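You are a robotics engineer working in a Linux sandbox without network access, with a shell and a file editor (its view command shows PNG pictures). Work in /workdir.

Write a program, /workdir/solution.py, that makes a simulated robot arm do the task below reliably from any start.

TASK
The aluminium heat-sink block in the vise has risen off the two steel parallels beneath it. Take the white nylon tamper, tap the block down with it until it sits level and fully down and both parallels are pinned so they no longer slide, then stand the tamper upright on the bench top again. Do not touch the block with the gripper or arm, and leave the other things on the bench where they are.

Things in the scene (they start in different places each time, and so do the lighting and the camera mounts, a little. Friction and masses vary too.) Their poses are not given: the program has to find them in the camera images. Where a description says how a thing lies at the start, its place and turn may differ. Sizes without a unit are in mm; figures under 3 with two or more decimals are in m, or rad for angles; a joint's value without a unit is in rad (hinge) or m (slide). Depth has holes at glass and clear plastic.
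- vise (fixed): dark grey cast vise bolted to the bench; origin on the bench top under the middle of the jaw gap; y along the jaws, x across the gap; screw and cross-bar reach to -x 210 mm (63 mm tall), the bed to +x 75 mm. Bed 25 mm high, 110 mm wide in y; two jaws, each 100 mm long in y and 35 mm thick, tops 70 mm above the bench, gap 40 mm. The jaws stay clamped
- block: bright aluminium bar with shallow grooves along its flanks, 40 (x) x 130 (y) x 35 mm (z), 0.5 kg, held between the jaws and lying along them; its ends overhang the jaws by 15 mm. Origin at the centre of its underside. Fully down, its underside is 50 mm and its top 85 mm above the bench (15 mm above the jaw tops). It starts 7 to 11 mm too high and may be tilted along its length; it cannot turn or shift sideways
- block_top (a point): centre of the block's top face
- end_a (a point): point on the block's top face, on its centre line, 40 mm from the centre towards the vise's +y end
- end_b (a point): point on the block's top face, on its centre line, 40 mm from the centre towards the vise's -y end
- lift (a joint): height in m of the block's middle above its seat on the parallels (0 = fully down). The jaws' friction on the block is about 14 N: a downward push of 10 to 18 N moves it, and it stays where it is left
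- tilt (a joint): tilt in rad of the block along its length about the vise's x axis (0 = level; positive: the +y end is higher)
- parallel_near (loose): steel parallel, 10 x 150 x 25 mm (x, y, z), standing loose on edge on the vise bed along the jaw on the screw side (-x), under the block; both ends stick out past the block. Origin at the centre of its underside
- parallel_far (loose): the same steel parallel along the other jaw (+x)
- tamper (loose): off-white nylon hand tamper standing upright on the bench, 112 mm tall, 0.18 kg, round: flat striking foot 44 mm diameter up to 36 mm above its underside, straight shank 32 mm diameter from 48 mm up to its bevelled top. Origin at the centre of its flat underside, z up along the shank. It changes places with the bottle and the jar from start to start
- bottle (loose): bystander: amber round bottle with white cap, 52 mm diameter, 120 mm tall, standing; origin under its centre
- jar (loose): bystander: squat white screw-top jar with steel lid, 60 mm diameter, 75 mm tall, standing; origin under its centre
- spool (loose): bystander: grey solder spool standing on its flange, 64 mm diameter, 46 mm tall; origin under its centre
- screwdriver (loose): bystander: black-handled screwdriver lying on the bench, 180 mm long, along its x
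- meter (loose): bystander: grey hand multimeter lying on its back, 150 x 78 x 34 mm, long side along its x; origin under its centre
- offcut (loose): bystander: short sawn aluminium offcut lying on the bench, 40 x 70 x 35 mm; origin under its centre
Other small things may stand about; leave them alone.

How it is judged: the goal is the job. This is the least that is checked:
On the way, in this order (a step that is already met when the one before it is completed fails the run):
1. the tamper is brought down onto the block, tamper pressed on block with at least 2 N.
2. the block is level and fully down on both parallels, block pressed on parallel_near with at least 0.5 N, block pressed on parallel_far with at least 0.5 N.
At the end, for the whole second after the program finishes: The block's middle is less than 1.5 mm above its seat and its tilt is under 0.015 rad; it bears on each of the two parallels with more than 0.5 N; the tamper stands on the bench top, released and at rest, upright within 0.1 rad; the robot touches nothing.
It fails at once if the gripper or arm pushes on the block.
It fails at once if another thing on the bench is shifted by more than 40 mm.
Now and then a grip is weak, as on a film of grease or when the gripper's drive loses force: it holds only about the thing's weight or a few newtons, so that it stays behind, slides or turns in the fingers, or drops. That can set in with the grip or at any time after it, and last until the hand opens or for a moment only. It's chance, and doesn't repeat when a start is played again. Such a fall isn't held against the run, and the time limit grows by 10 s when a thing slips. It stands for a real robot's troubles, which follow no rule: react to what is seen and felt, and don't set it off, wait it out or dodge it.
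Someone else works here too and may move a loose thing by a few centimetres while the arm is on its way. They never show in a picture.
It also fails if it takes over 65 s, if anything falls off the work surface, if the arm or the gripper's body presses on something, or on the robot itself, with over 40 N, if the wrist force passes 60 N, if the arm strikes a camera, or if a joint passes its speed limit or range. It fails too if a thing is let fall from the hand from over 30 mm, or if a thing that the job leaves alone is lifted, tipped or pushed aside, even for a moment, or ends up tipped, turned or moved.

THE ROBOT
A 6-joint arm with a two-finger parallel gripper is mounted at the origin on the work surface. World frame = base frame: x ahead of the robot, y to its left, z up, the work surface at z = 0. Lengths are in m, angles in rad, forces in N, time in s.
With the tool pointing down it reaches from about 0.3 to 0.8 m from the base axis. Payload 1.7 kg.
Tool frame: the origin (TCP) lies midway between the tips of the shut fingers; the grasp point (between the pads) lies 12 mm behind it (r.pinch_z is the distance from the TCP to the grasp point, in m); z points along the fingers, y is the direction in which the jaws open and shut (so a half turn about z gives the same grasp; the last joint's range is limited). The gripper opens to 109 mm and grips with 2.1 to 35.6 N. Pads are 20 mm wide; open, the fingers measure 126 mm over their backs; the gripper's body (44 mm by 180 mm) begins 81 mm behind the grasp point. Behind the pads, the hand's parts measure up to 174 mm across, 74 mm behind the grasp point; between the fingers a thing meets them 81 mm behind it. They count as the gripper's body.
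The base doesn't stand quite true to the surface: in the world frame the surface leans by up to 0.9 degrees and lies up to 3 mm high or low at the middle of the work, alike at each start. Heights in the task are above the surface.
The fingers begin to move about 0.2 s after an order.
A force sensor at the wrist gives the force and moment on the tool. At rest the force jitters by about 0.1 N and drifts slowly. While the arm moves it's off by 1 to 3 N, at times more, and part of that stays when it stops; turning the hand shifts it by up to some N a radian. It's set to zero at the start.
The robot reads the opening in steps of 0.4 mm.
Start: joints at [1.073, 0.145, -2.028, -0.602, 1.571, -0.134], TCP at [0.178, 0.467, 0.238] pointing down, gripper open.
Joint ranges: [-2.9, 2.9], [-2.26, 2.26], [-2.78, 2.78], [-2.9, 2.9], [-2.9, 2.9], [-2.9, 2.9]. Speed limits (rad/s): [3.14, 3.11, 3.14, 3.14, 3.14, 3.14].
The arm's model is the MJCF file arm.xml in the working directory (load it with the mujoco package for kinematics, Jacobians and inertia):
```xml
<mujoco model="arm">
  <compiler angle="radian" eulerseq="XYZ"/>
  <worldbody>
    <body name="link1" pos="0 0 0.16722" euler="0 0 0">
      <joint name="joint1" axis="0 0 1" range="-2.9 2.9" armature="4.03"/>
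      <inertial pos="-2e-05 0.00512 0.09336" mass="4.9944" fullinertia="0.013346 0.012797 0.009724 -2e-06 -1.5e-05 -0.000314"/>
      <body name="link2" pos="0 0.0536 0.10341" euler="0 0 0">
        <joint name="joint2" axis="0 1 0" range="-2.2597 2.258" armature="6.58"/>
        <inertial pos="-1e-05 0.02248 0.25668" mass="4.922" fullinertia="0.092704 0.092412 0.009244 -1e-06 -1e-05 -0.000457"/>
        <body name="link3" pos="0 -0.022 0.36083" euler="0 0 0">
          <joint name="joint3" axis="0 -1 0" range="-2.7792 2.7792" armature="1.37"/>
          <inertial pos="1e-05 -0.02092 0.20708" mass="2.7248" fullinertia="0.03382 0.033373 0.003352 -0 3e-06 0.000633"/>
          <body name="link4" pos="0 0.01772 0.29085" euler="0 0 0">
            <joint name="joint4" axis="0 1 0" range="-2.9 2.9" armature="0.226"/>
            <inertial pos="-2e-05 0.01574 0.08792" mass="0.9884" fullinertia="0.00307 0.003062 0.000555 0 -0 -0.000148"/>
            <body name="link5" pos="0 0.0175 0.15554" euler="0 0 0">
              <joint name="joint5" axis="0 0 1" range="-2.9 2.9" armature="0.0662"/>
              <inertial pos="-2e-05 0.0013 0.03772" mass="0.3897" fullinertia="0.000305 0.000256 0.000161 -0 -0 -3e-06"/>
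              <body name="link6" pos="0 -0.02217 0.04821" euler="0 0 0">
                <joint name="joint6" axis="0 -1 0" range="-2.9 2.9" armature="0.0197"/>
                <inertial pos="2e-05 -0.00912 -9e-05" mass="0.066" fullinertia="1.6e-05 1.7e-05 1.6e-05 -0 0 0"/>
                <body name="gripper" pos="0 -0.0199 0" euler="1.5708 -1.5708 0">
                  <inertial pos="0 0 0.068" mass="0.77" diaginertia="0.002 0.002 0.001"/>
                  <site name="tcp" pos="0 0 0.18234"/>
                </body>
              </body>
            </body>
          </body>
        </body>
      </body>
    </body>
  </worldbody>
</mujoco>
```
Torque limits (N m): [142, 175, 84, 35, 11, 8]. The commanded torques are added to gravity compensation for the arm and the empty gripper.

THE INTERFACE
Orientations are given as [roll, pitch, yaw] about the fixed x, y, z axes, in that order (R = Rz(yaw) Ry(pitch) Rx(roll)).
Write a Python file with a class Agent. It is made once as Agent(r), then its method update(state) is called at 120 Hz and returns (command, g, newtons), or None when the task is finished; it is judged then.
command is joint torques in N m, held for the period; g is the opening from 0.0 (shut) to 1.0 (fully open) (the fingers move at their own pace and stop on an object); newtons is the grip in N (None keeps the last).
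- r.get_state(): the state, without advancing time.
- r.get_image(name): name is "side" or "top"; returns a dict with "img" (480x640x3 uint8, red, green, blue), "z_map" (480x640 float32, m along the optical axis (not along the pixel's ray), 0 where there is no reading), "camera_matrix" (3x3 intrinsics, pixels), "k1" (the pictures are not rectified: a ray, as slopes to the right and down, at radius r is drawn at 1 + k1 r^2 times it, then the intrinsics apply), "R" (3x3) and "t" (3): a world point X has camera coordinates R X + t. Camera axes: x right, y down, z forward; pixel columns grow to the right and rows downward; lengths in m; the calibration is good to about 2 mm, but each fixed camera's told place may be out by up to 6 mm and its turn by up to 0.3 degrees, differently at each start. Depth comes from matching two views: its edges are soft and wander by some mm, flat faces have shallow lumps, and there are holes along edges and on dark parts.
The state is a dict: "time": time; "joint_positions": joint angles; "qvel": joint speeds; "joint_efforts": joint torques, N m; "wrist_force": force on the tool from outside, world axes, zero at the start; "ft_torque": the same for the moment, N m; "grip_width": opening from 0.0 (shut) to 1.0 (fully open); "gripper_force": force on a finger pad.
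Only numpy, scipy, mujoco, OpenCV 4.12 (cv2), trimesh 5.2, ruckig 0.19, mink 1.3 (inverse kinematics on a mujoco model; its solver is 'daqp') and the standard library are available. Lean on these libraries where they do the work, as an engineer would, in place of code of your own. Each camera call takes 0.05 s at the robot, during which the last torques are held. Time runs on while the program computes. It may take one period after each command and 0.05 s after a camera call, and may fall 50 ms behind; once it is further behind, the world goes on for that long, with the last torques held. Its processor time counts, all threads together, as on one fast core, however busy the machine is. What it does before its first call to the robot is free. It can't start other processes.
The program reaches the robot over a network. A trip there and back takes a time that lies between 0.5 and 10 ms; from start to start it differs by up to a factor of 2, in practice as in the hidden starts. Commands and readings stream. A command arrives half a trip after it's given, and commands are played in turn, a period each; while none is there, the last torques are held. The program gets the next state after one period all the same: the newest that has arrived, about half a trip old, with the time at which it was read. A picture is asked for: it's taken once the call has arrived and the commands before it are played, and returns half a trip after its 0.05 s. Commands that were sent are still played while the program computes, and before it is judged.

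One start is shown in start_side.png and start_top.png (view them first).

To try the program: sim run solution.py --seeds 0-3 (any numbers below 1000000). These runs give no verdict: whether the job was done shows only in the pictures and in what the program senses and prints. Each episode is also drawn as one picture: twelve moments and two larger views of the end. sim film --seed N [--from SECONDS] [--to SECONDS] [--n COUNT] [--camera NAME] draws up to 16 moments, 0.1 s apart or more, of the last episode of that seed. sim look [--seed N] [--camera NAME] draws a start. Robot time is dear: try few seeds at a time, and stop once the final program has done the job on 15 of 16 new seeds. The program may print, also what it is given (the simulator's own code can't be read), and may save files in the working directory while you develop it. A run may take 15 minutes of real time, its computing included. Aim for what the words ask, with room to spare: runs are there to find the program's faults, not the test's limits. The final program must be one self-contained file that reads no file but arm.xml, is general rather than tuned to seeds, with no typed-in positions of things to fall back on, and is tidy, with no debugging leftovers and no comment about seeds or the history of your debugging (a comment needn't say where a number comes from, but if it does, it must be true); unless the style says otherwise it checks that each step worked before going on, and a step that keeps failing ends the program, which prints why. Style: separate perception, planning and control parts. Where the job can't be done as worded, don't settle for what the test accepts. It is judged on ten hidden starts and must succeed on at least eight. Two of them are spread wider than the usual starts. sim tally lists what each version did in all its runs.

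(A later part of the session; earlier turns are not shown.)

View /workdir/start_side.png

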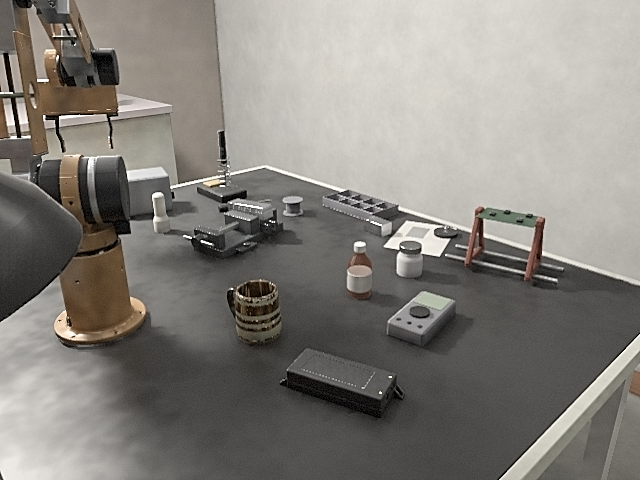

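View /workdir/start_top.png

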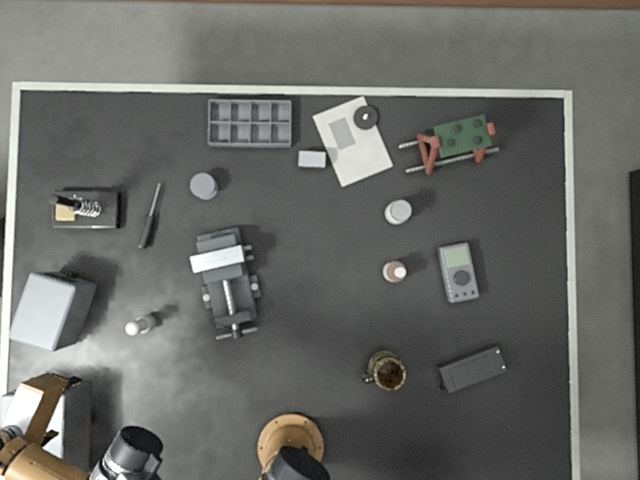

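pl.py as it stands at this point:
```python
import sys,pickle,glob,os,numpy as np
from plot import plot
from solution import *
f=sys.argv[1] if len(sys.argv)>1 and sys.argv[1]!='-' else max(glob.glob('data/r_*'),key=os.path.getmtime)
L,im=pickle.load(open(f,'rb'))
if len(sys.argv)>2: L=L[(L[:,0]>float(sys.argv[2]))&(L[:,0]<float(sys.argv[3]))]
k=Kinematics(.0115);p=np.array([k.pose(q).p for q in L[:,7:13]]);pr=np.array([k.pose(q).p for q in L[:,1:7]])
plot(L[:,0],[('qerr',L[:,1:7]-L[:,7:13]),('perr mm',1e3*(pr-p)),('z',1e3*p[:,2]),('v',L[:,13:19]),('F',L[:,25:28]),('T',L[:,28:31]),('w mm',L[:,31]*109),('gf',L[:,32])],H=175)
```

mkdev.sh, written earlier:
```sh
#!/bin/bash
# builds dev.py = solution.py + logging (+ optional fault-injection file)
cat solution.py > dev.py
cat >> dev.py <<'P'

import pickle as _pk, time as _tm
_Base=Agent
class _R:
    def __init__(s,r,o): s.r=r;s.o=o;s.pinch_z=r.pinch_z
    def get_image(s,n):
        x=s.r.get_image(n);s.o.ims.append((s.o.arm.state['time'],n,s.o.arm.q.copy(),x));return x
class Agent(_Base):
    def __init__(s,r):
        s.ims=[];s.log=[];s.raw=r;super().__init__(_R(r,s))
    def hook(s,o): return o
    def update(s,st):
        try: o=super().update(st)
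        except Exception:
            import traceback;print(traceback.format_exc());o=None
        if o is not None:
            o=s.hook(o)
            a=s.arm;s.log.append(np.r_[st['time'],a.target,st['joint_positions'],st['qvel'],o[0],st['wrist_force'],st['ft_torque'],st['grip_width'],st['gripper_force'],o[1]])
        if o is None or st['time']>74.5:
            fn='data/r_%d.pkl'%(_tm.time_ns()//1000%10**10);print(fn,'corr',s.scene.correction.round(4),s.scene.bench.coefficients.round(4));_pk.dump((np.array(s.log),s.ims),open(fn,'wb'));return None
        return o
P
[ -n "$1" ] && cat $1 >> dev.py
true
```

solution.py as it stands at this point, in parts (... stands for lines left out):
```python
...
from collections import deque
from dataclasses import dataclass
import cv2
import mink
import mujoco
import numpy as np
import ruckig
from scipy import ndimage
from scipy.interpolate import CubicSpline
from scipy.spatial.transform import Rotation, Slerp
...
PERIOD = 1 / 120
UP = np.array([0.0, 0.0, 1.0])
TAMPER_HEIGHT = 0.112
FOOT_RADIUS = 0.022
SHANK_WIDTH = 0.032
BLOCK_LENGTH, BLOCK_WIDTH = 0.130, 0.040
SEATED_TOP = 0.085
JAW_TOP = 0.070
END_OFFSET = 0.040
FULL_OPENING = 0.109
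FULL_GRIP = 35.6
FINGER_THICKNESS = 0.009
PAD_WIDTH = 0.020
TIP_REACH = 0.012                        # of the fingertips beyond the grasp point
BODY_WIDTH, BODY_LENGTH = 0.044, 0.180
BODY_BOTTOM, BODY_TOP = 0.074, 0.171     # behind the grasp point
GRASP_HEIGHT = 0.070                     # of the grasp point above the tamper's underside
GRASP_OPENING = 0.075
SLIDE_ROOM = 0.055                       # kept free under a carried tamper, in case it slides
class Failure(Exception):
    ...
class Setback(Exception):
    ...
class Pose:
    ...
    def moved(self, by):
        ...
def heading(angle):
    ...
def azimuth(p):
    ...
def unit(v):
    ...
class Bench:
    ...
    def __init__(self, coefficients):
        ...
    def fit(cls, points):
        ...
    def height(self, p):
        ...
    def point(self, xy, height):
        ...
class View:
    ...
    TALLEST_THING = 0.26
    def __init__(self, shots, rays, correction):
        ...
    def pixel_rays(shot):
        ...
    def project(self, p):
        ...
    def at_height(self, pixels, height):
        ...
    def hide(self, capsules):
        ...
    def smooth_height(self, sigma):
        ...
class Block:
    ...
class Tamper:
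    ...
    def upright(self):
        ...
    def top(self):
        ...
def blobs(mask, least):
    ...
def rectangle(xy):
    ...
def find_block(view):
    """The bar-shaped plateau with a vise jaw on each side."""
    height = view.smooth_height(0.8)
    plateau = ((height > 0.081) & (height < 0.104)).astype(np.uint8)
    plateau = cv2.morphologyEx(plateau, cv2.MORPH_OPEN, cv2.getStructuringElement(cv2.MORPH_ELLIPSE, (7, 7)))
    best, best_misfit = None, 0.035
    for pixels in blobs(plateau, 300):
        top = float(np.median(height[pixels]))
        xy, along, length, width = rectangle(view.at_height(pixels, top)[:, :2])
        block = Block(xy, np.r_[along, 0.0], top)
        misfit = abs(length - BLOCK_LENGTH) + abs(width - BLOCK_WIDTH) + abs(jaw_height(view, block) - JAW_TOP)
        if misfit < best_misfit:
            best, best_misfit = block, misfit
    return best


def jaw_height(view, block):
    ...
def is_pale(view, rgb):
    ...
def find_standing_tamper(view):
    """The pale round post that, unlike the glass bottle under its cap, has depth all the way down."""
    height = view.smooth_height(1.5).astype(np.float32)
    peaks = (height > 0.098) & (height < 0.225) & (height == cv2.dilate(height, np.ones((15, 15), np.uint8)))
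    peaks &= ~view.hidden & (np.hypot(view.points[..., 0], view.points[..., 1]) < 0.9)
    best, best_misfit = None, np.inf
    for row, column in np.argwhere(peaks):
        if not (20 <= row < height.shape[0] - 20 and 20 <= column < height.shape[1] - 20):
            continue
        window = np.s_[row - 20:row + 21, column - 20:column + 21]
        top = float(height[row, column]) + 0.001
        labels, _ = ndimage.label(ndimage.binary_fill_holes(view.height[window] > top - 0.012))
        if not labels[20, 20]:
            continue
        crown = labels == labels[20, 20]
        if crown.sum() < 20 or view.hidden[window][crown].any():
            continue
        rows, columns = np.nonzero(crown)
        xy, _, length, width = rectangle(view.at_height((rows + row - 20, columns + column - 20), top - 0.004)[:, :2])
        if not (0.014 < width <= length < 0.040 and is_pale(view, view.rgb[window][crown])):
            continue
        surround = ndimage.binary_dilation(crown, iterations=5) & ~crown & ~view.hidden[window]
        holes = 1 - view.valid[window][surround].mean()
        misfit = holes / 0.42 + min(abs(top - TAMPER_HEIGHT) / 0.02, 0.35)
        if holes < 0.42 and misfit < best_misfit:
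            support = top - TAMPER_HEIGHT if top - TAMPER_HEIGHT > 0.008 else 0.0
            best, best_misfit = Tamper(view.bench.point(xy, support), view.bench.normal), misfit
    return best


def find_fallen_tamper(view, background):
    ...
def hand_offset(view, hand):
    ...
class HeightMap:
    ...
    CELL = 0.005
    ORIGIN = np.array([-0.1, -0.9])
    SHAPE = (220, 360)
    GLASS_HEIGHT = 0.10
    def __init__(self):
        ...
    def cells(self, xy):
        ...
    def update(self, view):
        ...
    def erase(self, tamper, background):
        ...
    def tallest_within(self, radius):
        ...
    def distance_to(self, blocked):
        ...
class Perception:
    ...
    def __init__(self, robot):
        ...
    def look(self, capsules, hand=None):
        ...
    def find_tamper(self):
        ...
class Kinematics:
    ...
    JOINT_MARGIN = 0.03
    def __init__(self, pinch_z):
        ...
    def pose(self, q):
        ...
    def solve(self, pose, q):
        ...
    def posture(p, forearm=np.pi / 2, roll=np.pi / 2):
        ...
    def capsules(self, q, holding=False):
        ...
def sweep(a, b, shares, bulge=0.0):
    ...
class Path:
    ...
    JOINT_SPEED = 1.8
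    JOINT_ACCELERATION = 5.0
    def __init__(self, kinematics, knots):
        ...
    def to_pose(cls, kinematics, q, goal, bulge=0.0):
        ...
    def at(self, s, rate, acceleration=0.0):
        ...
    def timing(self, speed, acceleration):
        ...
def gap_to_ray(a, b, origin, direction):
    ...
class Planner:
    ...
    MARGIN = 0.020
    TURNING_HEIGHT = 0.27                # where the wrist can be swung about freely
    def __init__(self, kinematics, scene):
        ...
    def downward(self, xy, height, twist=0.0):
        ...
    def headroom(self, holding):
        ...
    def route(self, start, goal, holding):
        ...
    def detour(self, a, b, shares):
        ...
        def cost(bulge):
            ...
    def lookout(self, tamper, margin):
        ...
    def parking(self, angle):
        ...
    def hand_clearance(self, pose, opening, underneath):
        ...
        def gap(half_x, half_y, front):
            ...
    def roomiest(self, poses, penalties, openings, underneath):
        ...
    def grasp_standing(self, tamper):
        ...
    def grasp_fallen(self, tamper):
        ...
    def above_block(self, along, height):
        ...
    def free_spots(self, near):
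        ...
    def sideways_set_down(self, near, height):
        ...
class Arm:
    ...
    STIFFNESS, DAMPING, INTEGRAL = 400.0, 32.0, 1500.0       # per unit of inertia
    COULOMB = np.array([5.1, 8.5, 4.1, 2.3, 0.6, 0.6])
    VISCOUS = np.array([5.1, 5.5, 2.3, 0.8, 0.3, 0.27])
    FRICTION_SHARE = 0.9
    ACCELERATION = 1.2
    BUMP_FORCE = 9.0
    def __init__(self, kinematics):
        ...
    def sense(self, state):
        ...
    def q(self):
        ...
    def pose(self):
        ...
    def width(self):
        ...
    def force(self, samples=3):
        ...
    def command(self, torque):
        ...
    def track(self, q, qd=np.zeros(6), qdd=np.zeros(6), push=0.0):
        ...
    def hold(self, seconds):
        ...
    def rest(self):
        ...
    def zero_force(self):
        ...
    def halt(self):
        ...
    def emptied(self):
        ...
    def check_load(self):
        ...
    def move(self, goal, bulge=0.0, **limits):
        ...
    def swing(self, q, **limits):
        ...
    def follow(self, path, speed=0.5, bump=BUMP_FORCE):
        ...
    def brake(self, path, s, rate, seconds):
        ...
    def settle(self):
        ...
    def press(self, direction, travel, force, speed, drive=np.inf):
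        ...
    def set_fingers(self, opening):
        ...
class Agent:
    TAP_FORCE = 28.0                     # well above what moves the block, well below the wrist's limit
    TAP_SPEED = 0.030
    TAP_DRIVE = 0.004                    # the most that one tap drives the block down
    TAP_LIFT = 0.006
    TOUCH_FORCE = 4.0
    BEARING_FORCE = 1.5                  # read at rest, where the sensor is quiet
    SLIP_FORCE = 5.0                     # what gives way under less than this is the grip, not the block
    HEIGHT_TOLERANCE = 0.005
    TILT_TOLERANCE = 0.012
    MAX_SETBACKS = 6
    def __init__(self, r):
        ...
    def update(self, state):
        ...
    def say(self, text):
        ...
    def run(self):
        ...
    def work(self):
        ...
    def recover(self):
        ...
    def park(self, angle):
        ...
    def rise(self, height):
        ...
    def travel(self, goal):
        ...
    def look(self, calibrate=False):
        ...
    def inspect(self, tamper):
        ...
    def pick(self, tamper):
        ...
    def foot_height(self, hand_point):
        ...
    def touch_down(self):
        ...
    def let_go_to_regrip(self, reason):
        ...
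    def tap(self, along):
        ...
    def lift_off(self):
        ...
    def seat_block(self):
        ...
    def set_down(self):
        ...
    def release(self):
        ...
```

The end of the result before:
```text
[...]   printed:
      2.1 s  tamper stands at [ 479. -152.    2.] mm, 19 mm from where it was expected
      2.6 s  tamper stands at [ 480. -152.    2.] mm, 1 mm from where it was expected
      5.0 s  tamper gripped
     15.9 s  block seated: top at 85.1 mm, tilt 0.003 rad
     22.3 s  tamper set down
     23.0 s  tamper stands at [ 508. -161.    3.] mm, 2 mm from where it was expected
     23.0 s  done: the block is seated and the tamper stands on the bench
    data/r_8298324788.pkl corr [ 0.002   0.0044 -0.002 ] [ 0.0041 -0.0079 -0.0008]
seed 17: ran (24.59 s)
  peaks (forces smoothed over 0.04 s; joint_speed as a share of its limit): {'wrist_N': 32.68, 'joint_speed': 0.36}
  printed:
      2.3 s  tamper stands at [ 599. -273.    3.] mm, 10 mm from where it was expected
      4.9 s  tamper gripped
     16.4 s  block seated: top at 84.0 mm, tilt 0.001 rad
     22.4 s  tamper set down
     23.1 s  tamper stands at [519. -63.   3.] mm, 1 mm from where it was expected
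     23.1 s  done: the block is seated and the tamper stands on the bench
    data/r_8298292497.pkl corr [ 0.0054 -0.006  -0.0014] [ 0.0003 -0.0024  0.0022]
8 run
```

```bash
cd /workdir; sed -i 's/best, best_misfit = None, 0.035/best, best_misfit = None, 0.045/; s/0.014 < width <= length < 0.040/0.011 < width <= length < 0.040/; s/top - TAMPER_HEIGHT > 0.008/top - TAMPER_HEIGHT > 0.012/' solution.py
cat > t4.py <<'E'
from solution import *
import pickle,glob,sys
np.set_printoptions(precision=1,suppress=True,linewidth=150)
k=Kinematics(.0115)
def rise(v,b):
    o=v.points[...,:2]-b.xy;al,ac=o@b.along[:2],o@np.cross(b.along,UP)[:2];m=v.valid&~v.hidden
    f=m&(abs(al)<.052)&(abs(ac)<.01);j=m&(abs(al)<.04)&(abs(abs(ac)-.039)<.007)
    return round(1e3*float(np.median(v.height[f])-np.median(v.height[j])-.015),1) if f.sum()>100 else None
def mp(v): h=HeightMap();h.update(v);return h
for f in sorted(glob.glob('data/r_*'))[-int(sys.argv[1]):]:
    L,im=pickle.load(open(f,'rb'));rays=View.pixel_rays(im[0][3]);V=[]
    for i in (0,len(im)-3):
        v=View([x[3] for x in im[i:i+3]],rays,np.zeros(3));v.hide(k.capsules(im[i][2]));V.append(v)
    b=find_block(V[0]);F=L[:,25:28];mv=abs(L[:,13:19]).max(1)>.25
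    F5=ndimage.uniform_filter1d(F,5,axis=0);lab,n=ndimage.label(mv);g=[]
    for i in range(1,n+1):
        ii=np.nonzero(lab==i)[0]
        if len(ii)>25: g.append(np.linalg.norm(F5[ii]-F[max(0,ii[0]-25):ii[0]-5].mean(0),axis=1).max())
    print(f,'rise before/after',rise(V[0],b),rise(V[1],b),'guard',np.array(g))
E
python t4.py 8; python pl.py - 15 25
```

View /workdir/a.png

```bash
cd /workdir; cat > inj2.py <<'E'
def _hook(s,o):
    a=s.arm;t=a.state['time']
    if not hasattr(s,'mode'): s.mode=None
    if s.mode is None and s.scene.block is not None: s.mode=int(s.scene.block.xy[0]*1e3//10)%1
    if not hasattr(s,'t0') and a.holding and s.seated and abs(a.state['qvel'][0])>.05 and s.scene.bench.height(a.pose.p)>.2: s.t0=t;print('inject drop',t)
    if hasattr(s,'t0') and t-s.t0<.2: return o[0],.6,o[2]
    return o
Agent.hook=_hook
E
./mkdev.sh inj2.py; sim run dev.py --seeds 10-13 | grep -v "tap at"
```

```text
data/r_8265893852.pkl rise before/after 8.2 0.6 guard [2.6 2.9 1.2 3.4 2.9 1.6 2.4 3.  1.6 2.4 2.9]
data/r_8265926991.pkl rise before/after 9.2 -0.4 guard [3.3 2.5 1.5 4.2 3.  1.5 1.7 2.7 1.7 2.  1.7]
data/r_8266587314.pkl rise before/after 9.5 0.8 guard [3.3 1.8 1.5 3.  2.1 2.1 2.5 2.8 2.1 1.7]
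data/r_8268377530.pkl rise before/after 6.6 -0.6 guard [3.9 3.6 1.6 1.3 3.5 3.1 1.9 2.  2.8 2.2 1.6 1.9]
data/r_8295993627.pkl rise before/after 9.5 -0.6 guard [2.9 2.1 1.  3.7 2.6 2.4 2.8 3.  2.  2.9]
data/r_8296227473.pkl rise before/after 9.5 0.2 guard [4.  2.  1.5 4.4 3.  2.  2.8 2.5 1.7 2.2]
data/r_8298292497.pkl rise before/after 7.2 0.5 guard [4.9 2.5 1.2 2.6 2.5 1.3 2.3 2.2 1.5 1.8 2. ]
data/r_8298324788.pkl rise before/after 7.3 -0.1 guard [2.7 1.9 1.1 5.7 2.9 1.8 1.9 1.9 2.6 2.2 2.2]
```

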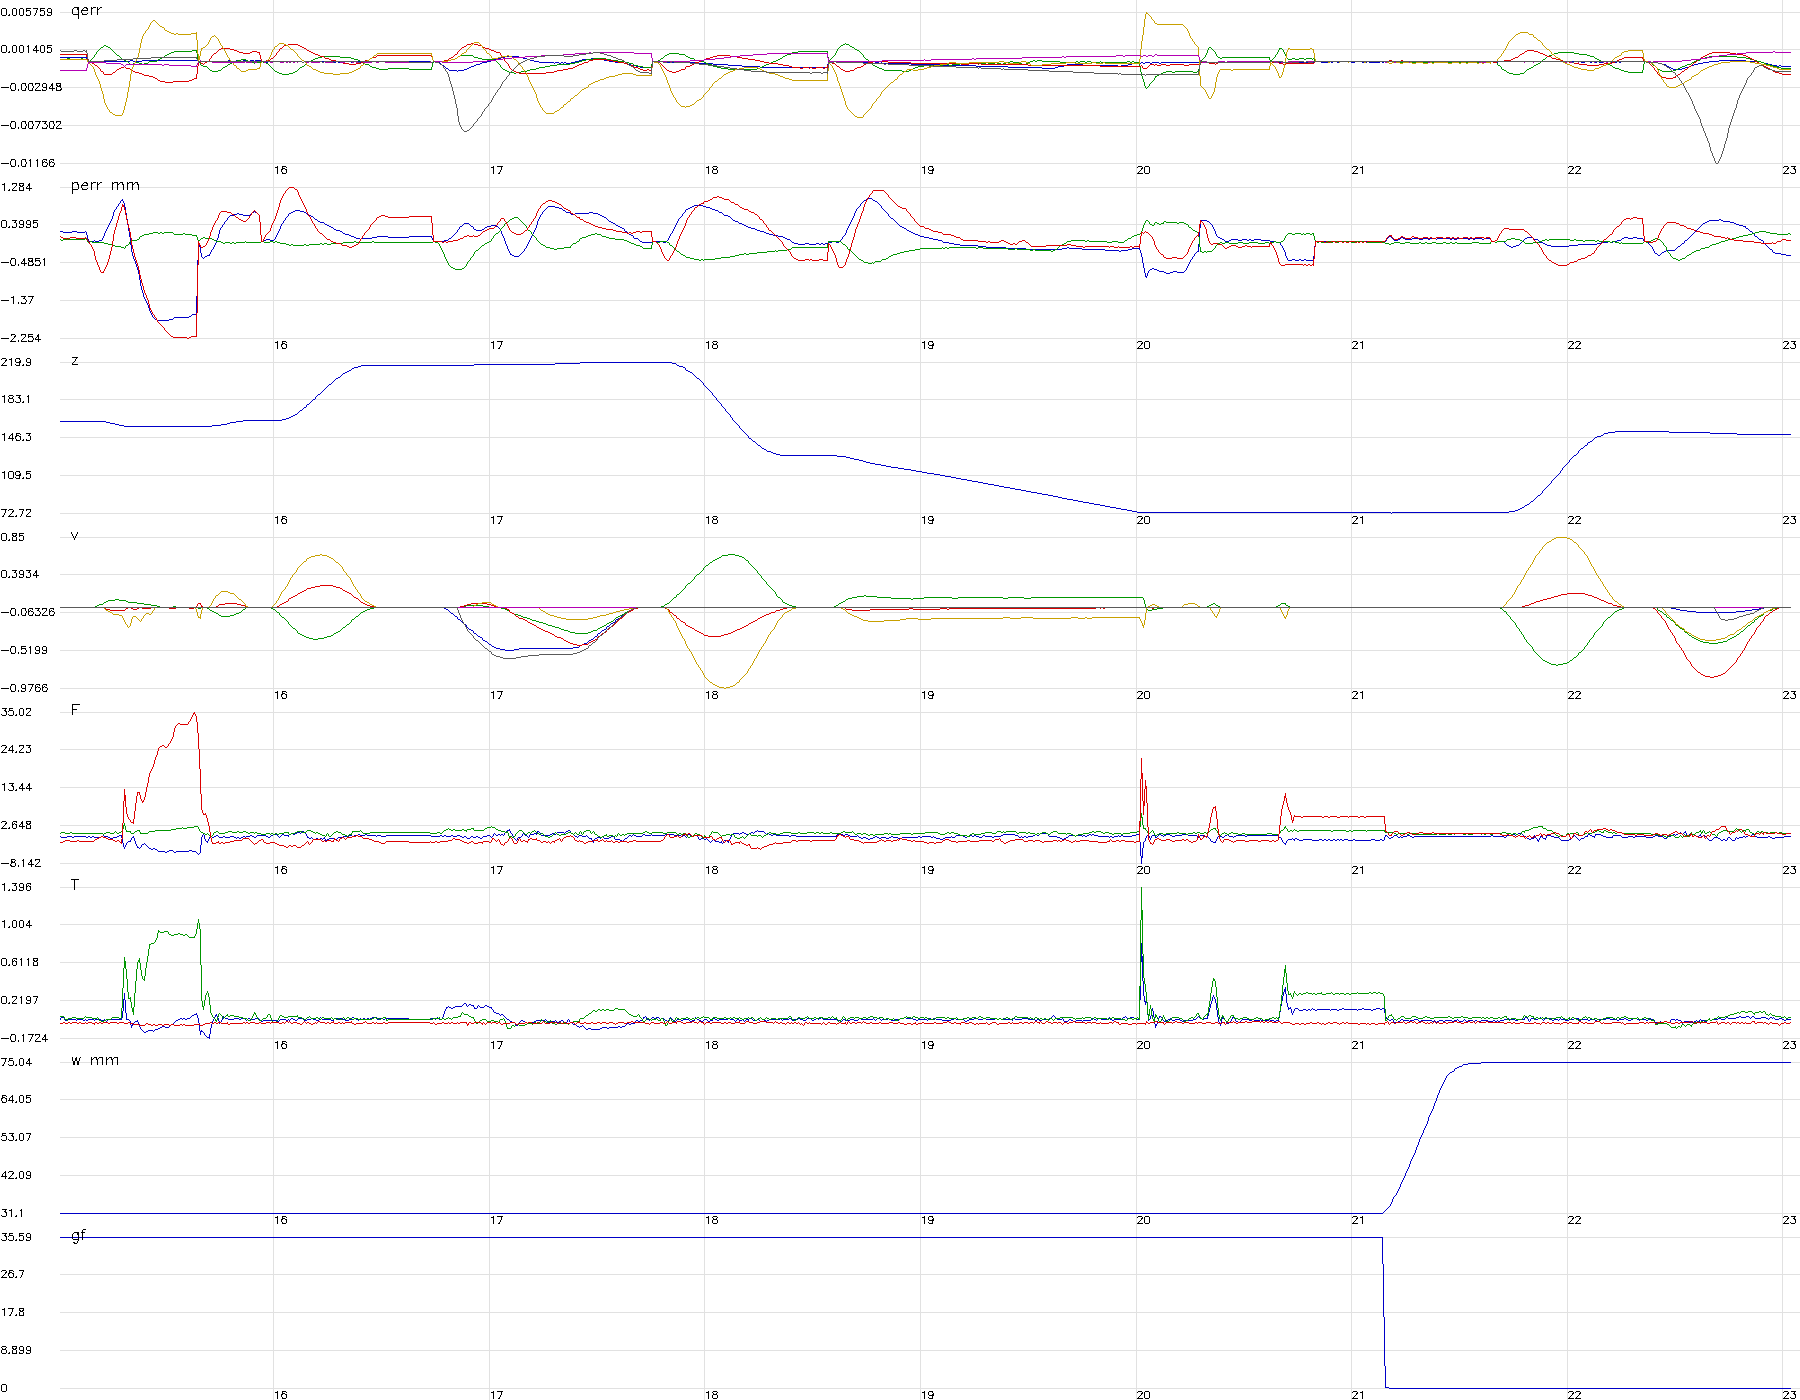

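```text
seed 10: ran (41.35 s)
  peaks (forces smoothed over 0.04 s; joint_speed as a share of its limit): {'wrist_N': 33.18, 'joint_speed': 0.57}
  printed:
      2.4 s  tamper stands at [ 483. -306.    1.] mm, 6 mm from where it was expected
      4.8 s  tamper gripped
     17.4 s  block seated: top at 83.2 mm, tilt 0.004 rad
    inject drop 18.6167
     19.7 s  setback: the tamper slipped out of the fingers
     24.3 s  tamper lies at [604.  52.  23.] mm, 2 mm from where it was expected
     27.4 s  tamper gripped
     35.7 s  tamper set down
     39.9 s  tamper stands at [451. -80.   1.] mm, 4 mm from where it was expected
     39.9 s  done: the block is seated and the tamper stands on the bench
    data/r_8374280620.pkl corr [-0.0001  0.0008  0.0058] [ 0.0021 -0.0006 -0.0002]
seed 11: ran (40.65 s)
  peaks (forces smoothed over 0.04 s; joint_speed as a share of its limit): {'wrist_N': 32.79, 'joint_speed': 0.58}
  printed:
      2.3 s  tamper stands at [ 536. -145.    2.] mm, 6 mm from where it was expected
      4.8 s  tamper gripped
     16.5 s  block seated: top at 88.6 mm, tilt 0.002 rad
    inject drop 17.3667
     18.4 s  setback: the tamper slipped out of the fingers
     23.3 s  tamper lies at [563. -48.  23.] mm, 5 mm from where it was expected
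     28.0 s  tamper gripped
     35.4 s  tamper set down
     39.2 s  tamper stands at [ 607. -233.    3.] mm, 7 mm from where it was expected
     39.2 s  done: the block is seated and the tamper stands on the bench
    data/r_8376777778.pkl corr [ 0.0053  0.0021 -0.0025] [ 0.0008 -0.0053  0.0011]
seed 12: stopped at 42.37 s: the program stopped with an error, or used up its computing time (42.37 s)
  peaks (forces smoothed over 0.04 s; joint_speed as a share of its limit): {'wrist_N': 32.13, 'joint_speed': 0.57}
  printed:
    Traceback (most recent call last):
      File "/workdir/dev.py", line 1096, in update
        fn='data/r_%d.pkl'%(_tm.time_ns()//1000%10**10);print(fn,'corr',s.scene.correction.round(4),s.scene.bench.coefficients.round(4));_pk.dump((np.array(s.log),s.ims),open(fn,'wb'));return None
                                                                                                                                         ~~~~~~~~^^^^^^^^^^^^^^^^^^^^^^^^^^^^^^^^^^^^^^^
    OSError: [Errno 27] File too large
      1.3 s  tamper stands at [456. 380.  -1.] mm, 3 mm from where it was expected
      4.0 s  tamper gripped
     15.2 s  block seated: top at 85.8 mm, tilt 0.003 rad
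    inject drop 16.15
     17.2 s  setback: the tamper slipped out of the fingers
     22.9 s  setback: the tamper can't be seen at rest from close by
     26.9 s  setback: the tamper isn't in the picture
     32.5 s  setback: the tamper can't be seen at rest from close by
     36.5 s  setback: the tamper isn't in the picture
     42.2 s  setback: the tamper can't be seen at rest from close by
     42.2 s  giving up: too many setbacks
    data/r_8387857205.pkl corr [-0.0003  0.0015  0.0028] [ 0.0059 -0.0015 -0.0034]
seed 13: ran (41.4 s)
  peaks (forces smoothed over 0.04 s; joint_speed as a share of its limit): {'wrist_N': 30.68, 'joint_speed': 0.58}; upsets: ['tamper was moved 32 mm at 0.7 s']
  printed:
      1.2 s  tamper stands at [375. 324.  -3.] mm, 35 mm from where it was expected
      2.3 s  tamper stands at [375. 322.  -3.] mm, 2 mm from where it was expected
      4.8 s  tamper gripped
     15.5 s  block seated: top at 84.5 mm, tilt 0.001 rad
    inject drop 16.4083
     17.5 s  setback: the tamper slipped out of the fingers
     22.1 s  tamper lies at [463.   5.  25.] mm, 3 mm from where it was expected
     26.5 s  tamper gripped
     35.3 s  tamper set down
     39.9 s  tamper stands at [599. -70.   1.] mm, 7 mm from where it was expected
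     39.9 s  done: the block is seated and the tamper stands on the bench
    data/r_8374902010.pkl corr [-0.0024 -0.0014  0.0033] [ 0.0065 -0.0044 -0.0036]
seed 10 drawn, picture: /workdir/pics/film_34_10.png
seed 11 drawn, picture: /workdir/pics/film_34_11.png
seed 12 drawn, picture: /workdir/pics/film_34_12.png
seed 13 drawn, picture: /workdir/pics/film_34_13.png
4 run
```

View /workdir/pics/film_34_12.png

```bash
cd /workdir; rm data/r_8387857205.pkl; wc -l solution.py; sim film --seed 12 --from 16.2 --to 23 --n 12 --camera top
```

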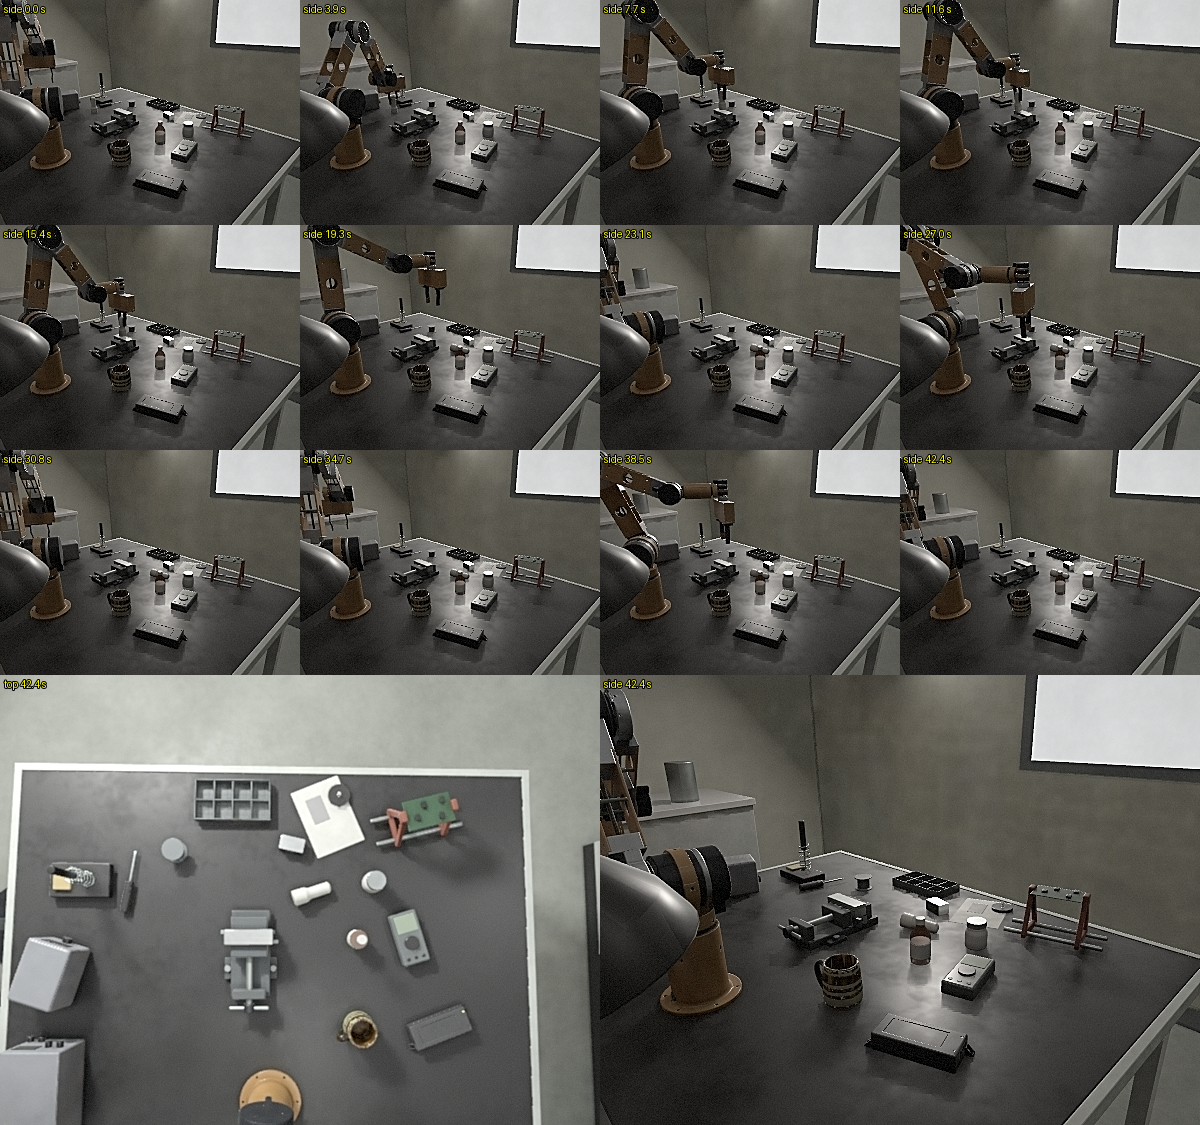

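```text
1076 solution.py
picture: /workdir/pics/part_2_12.png
```

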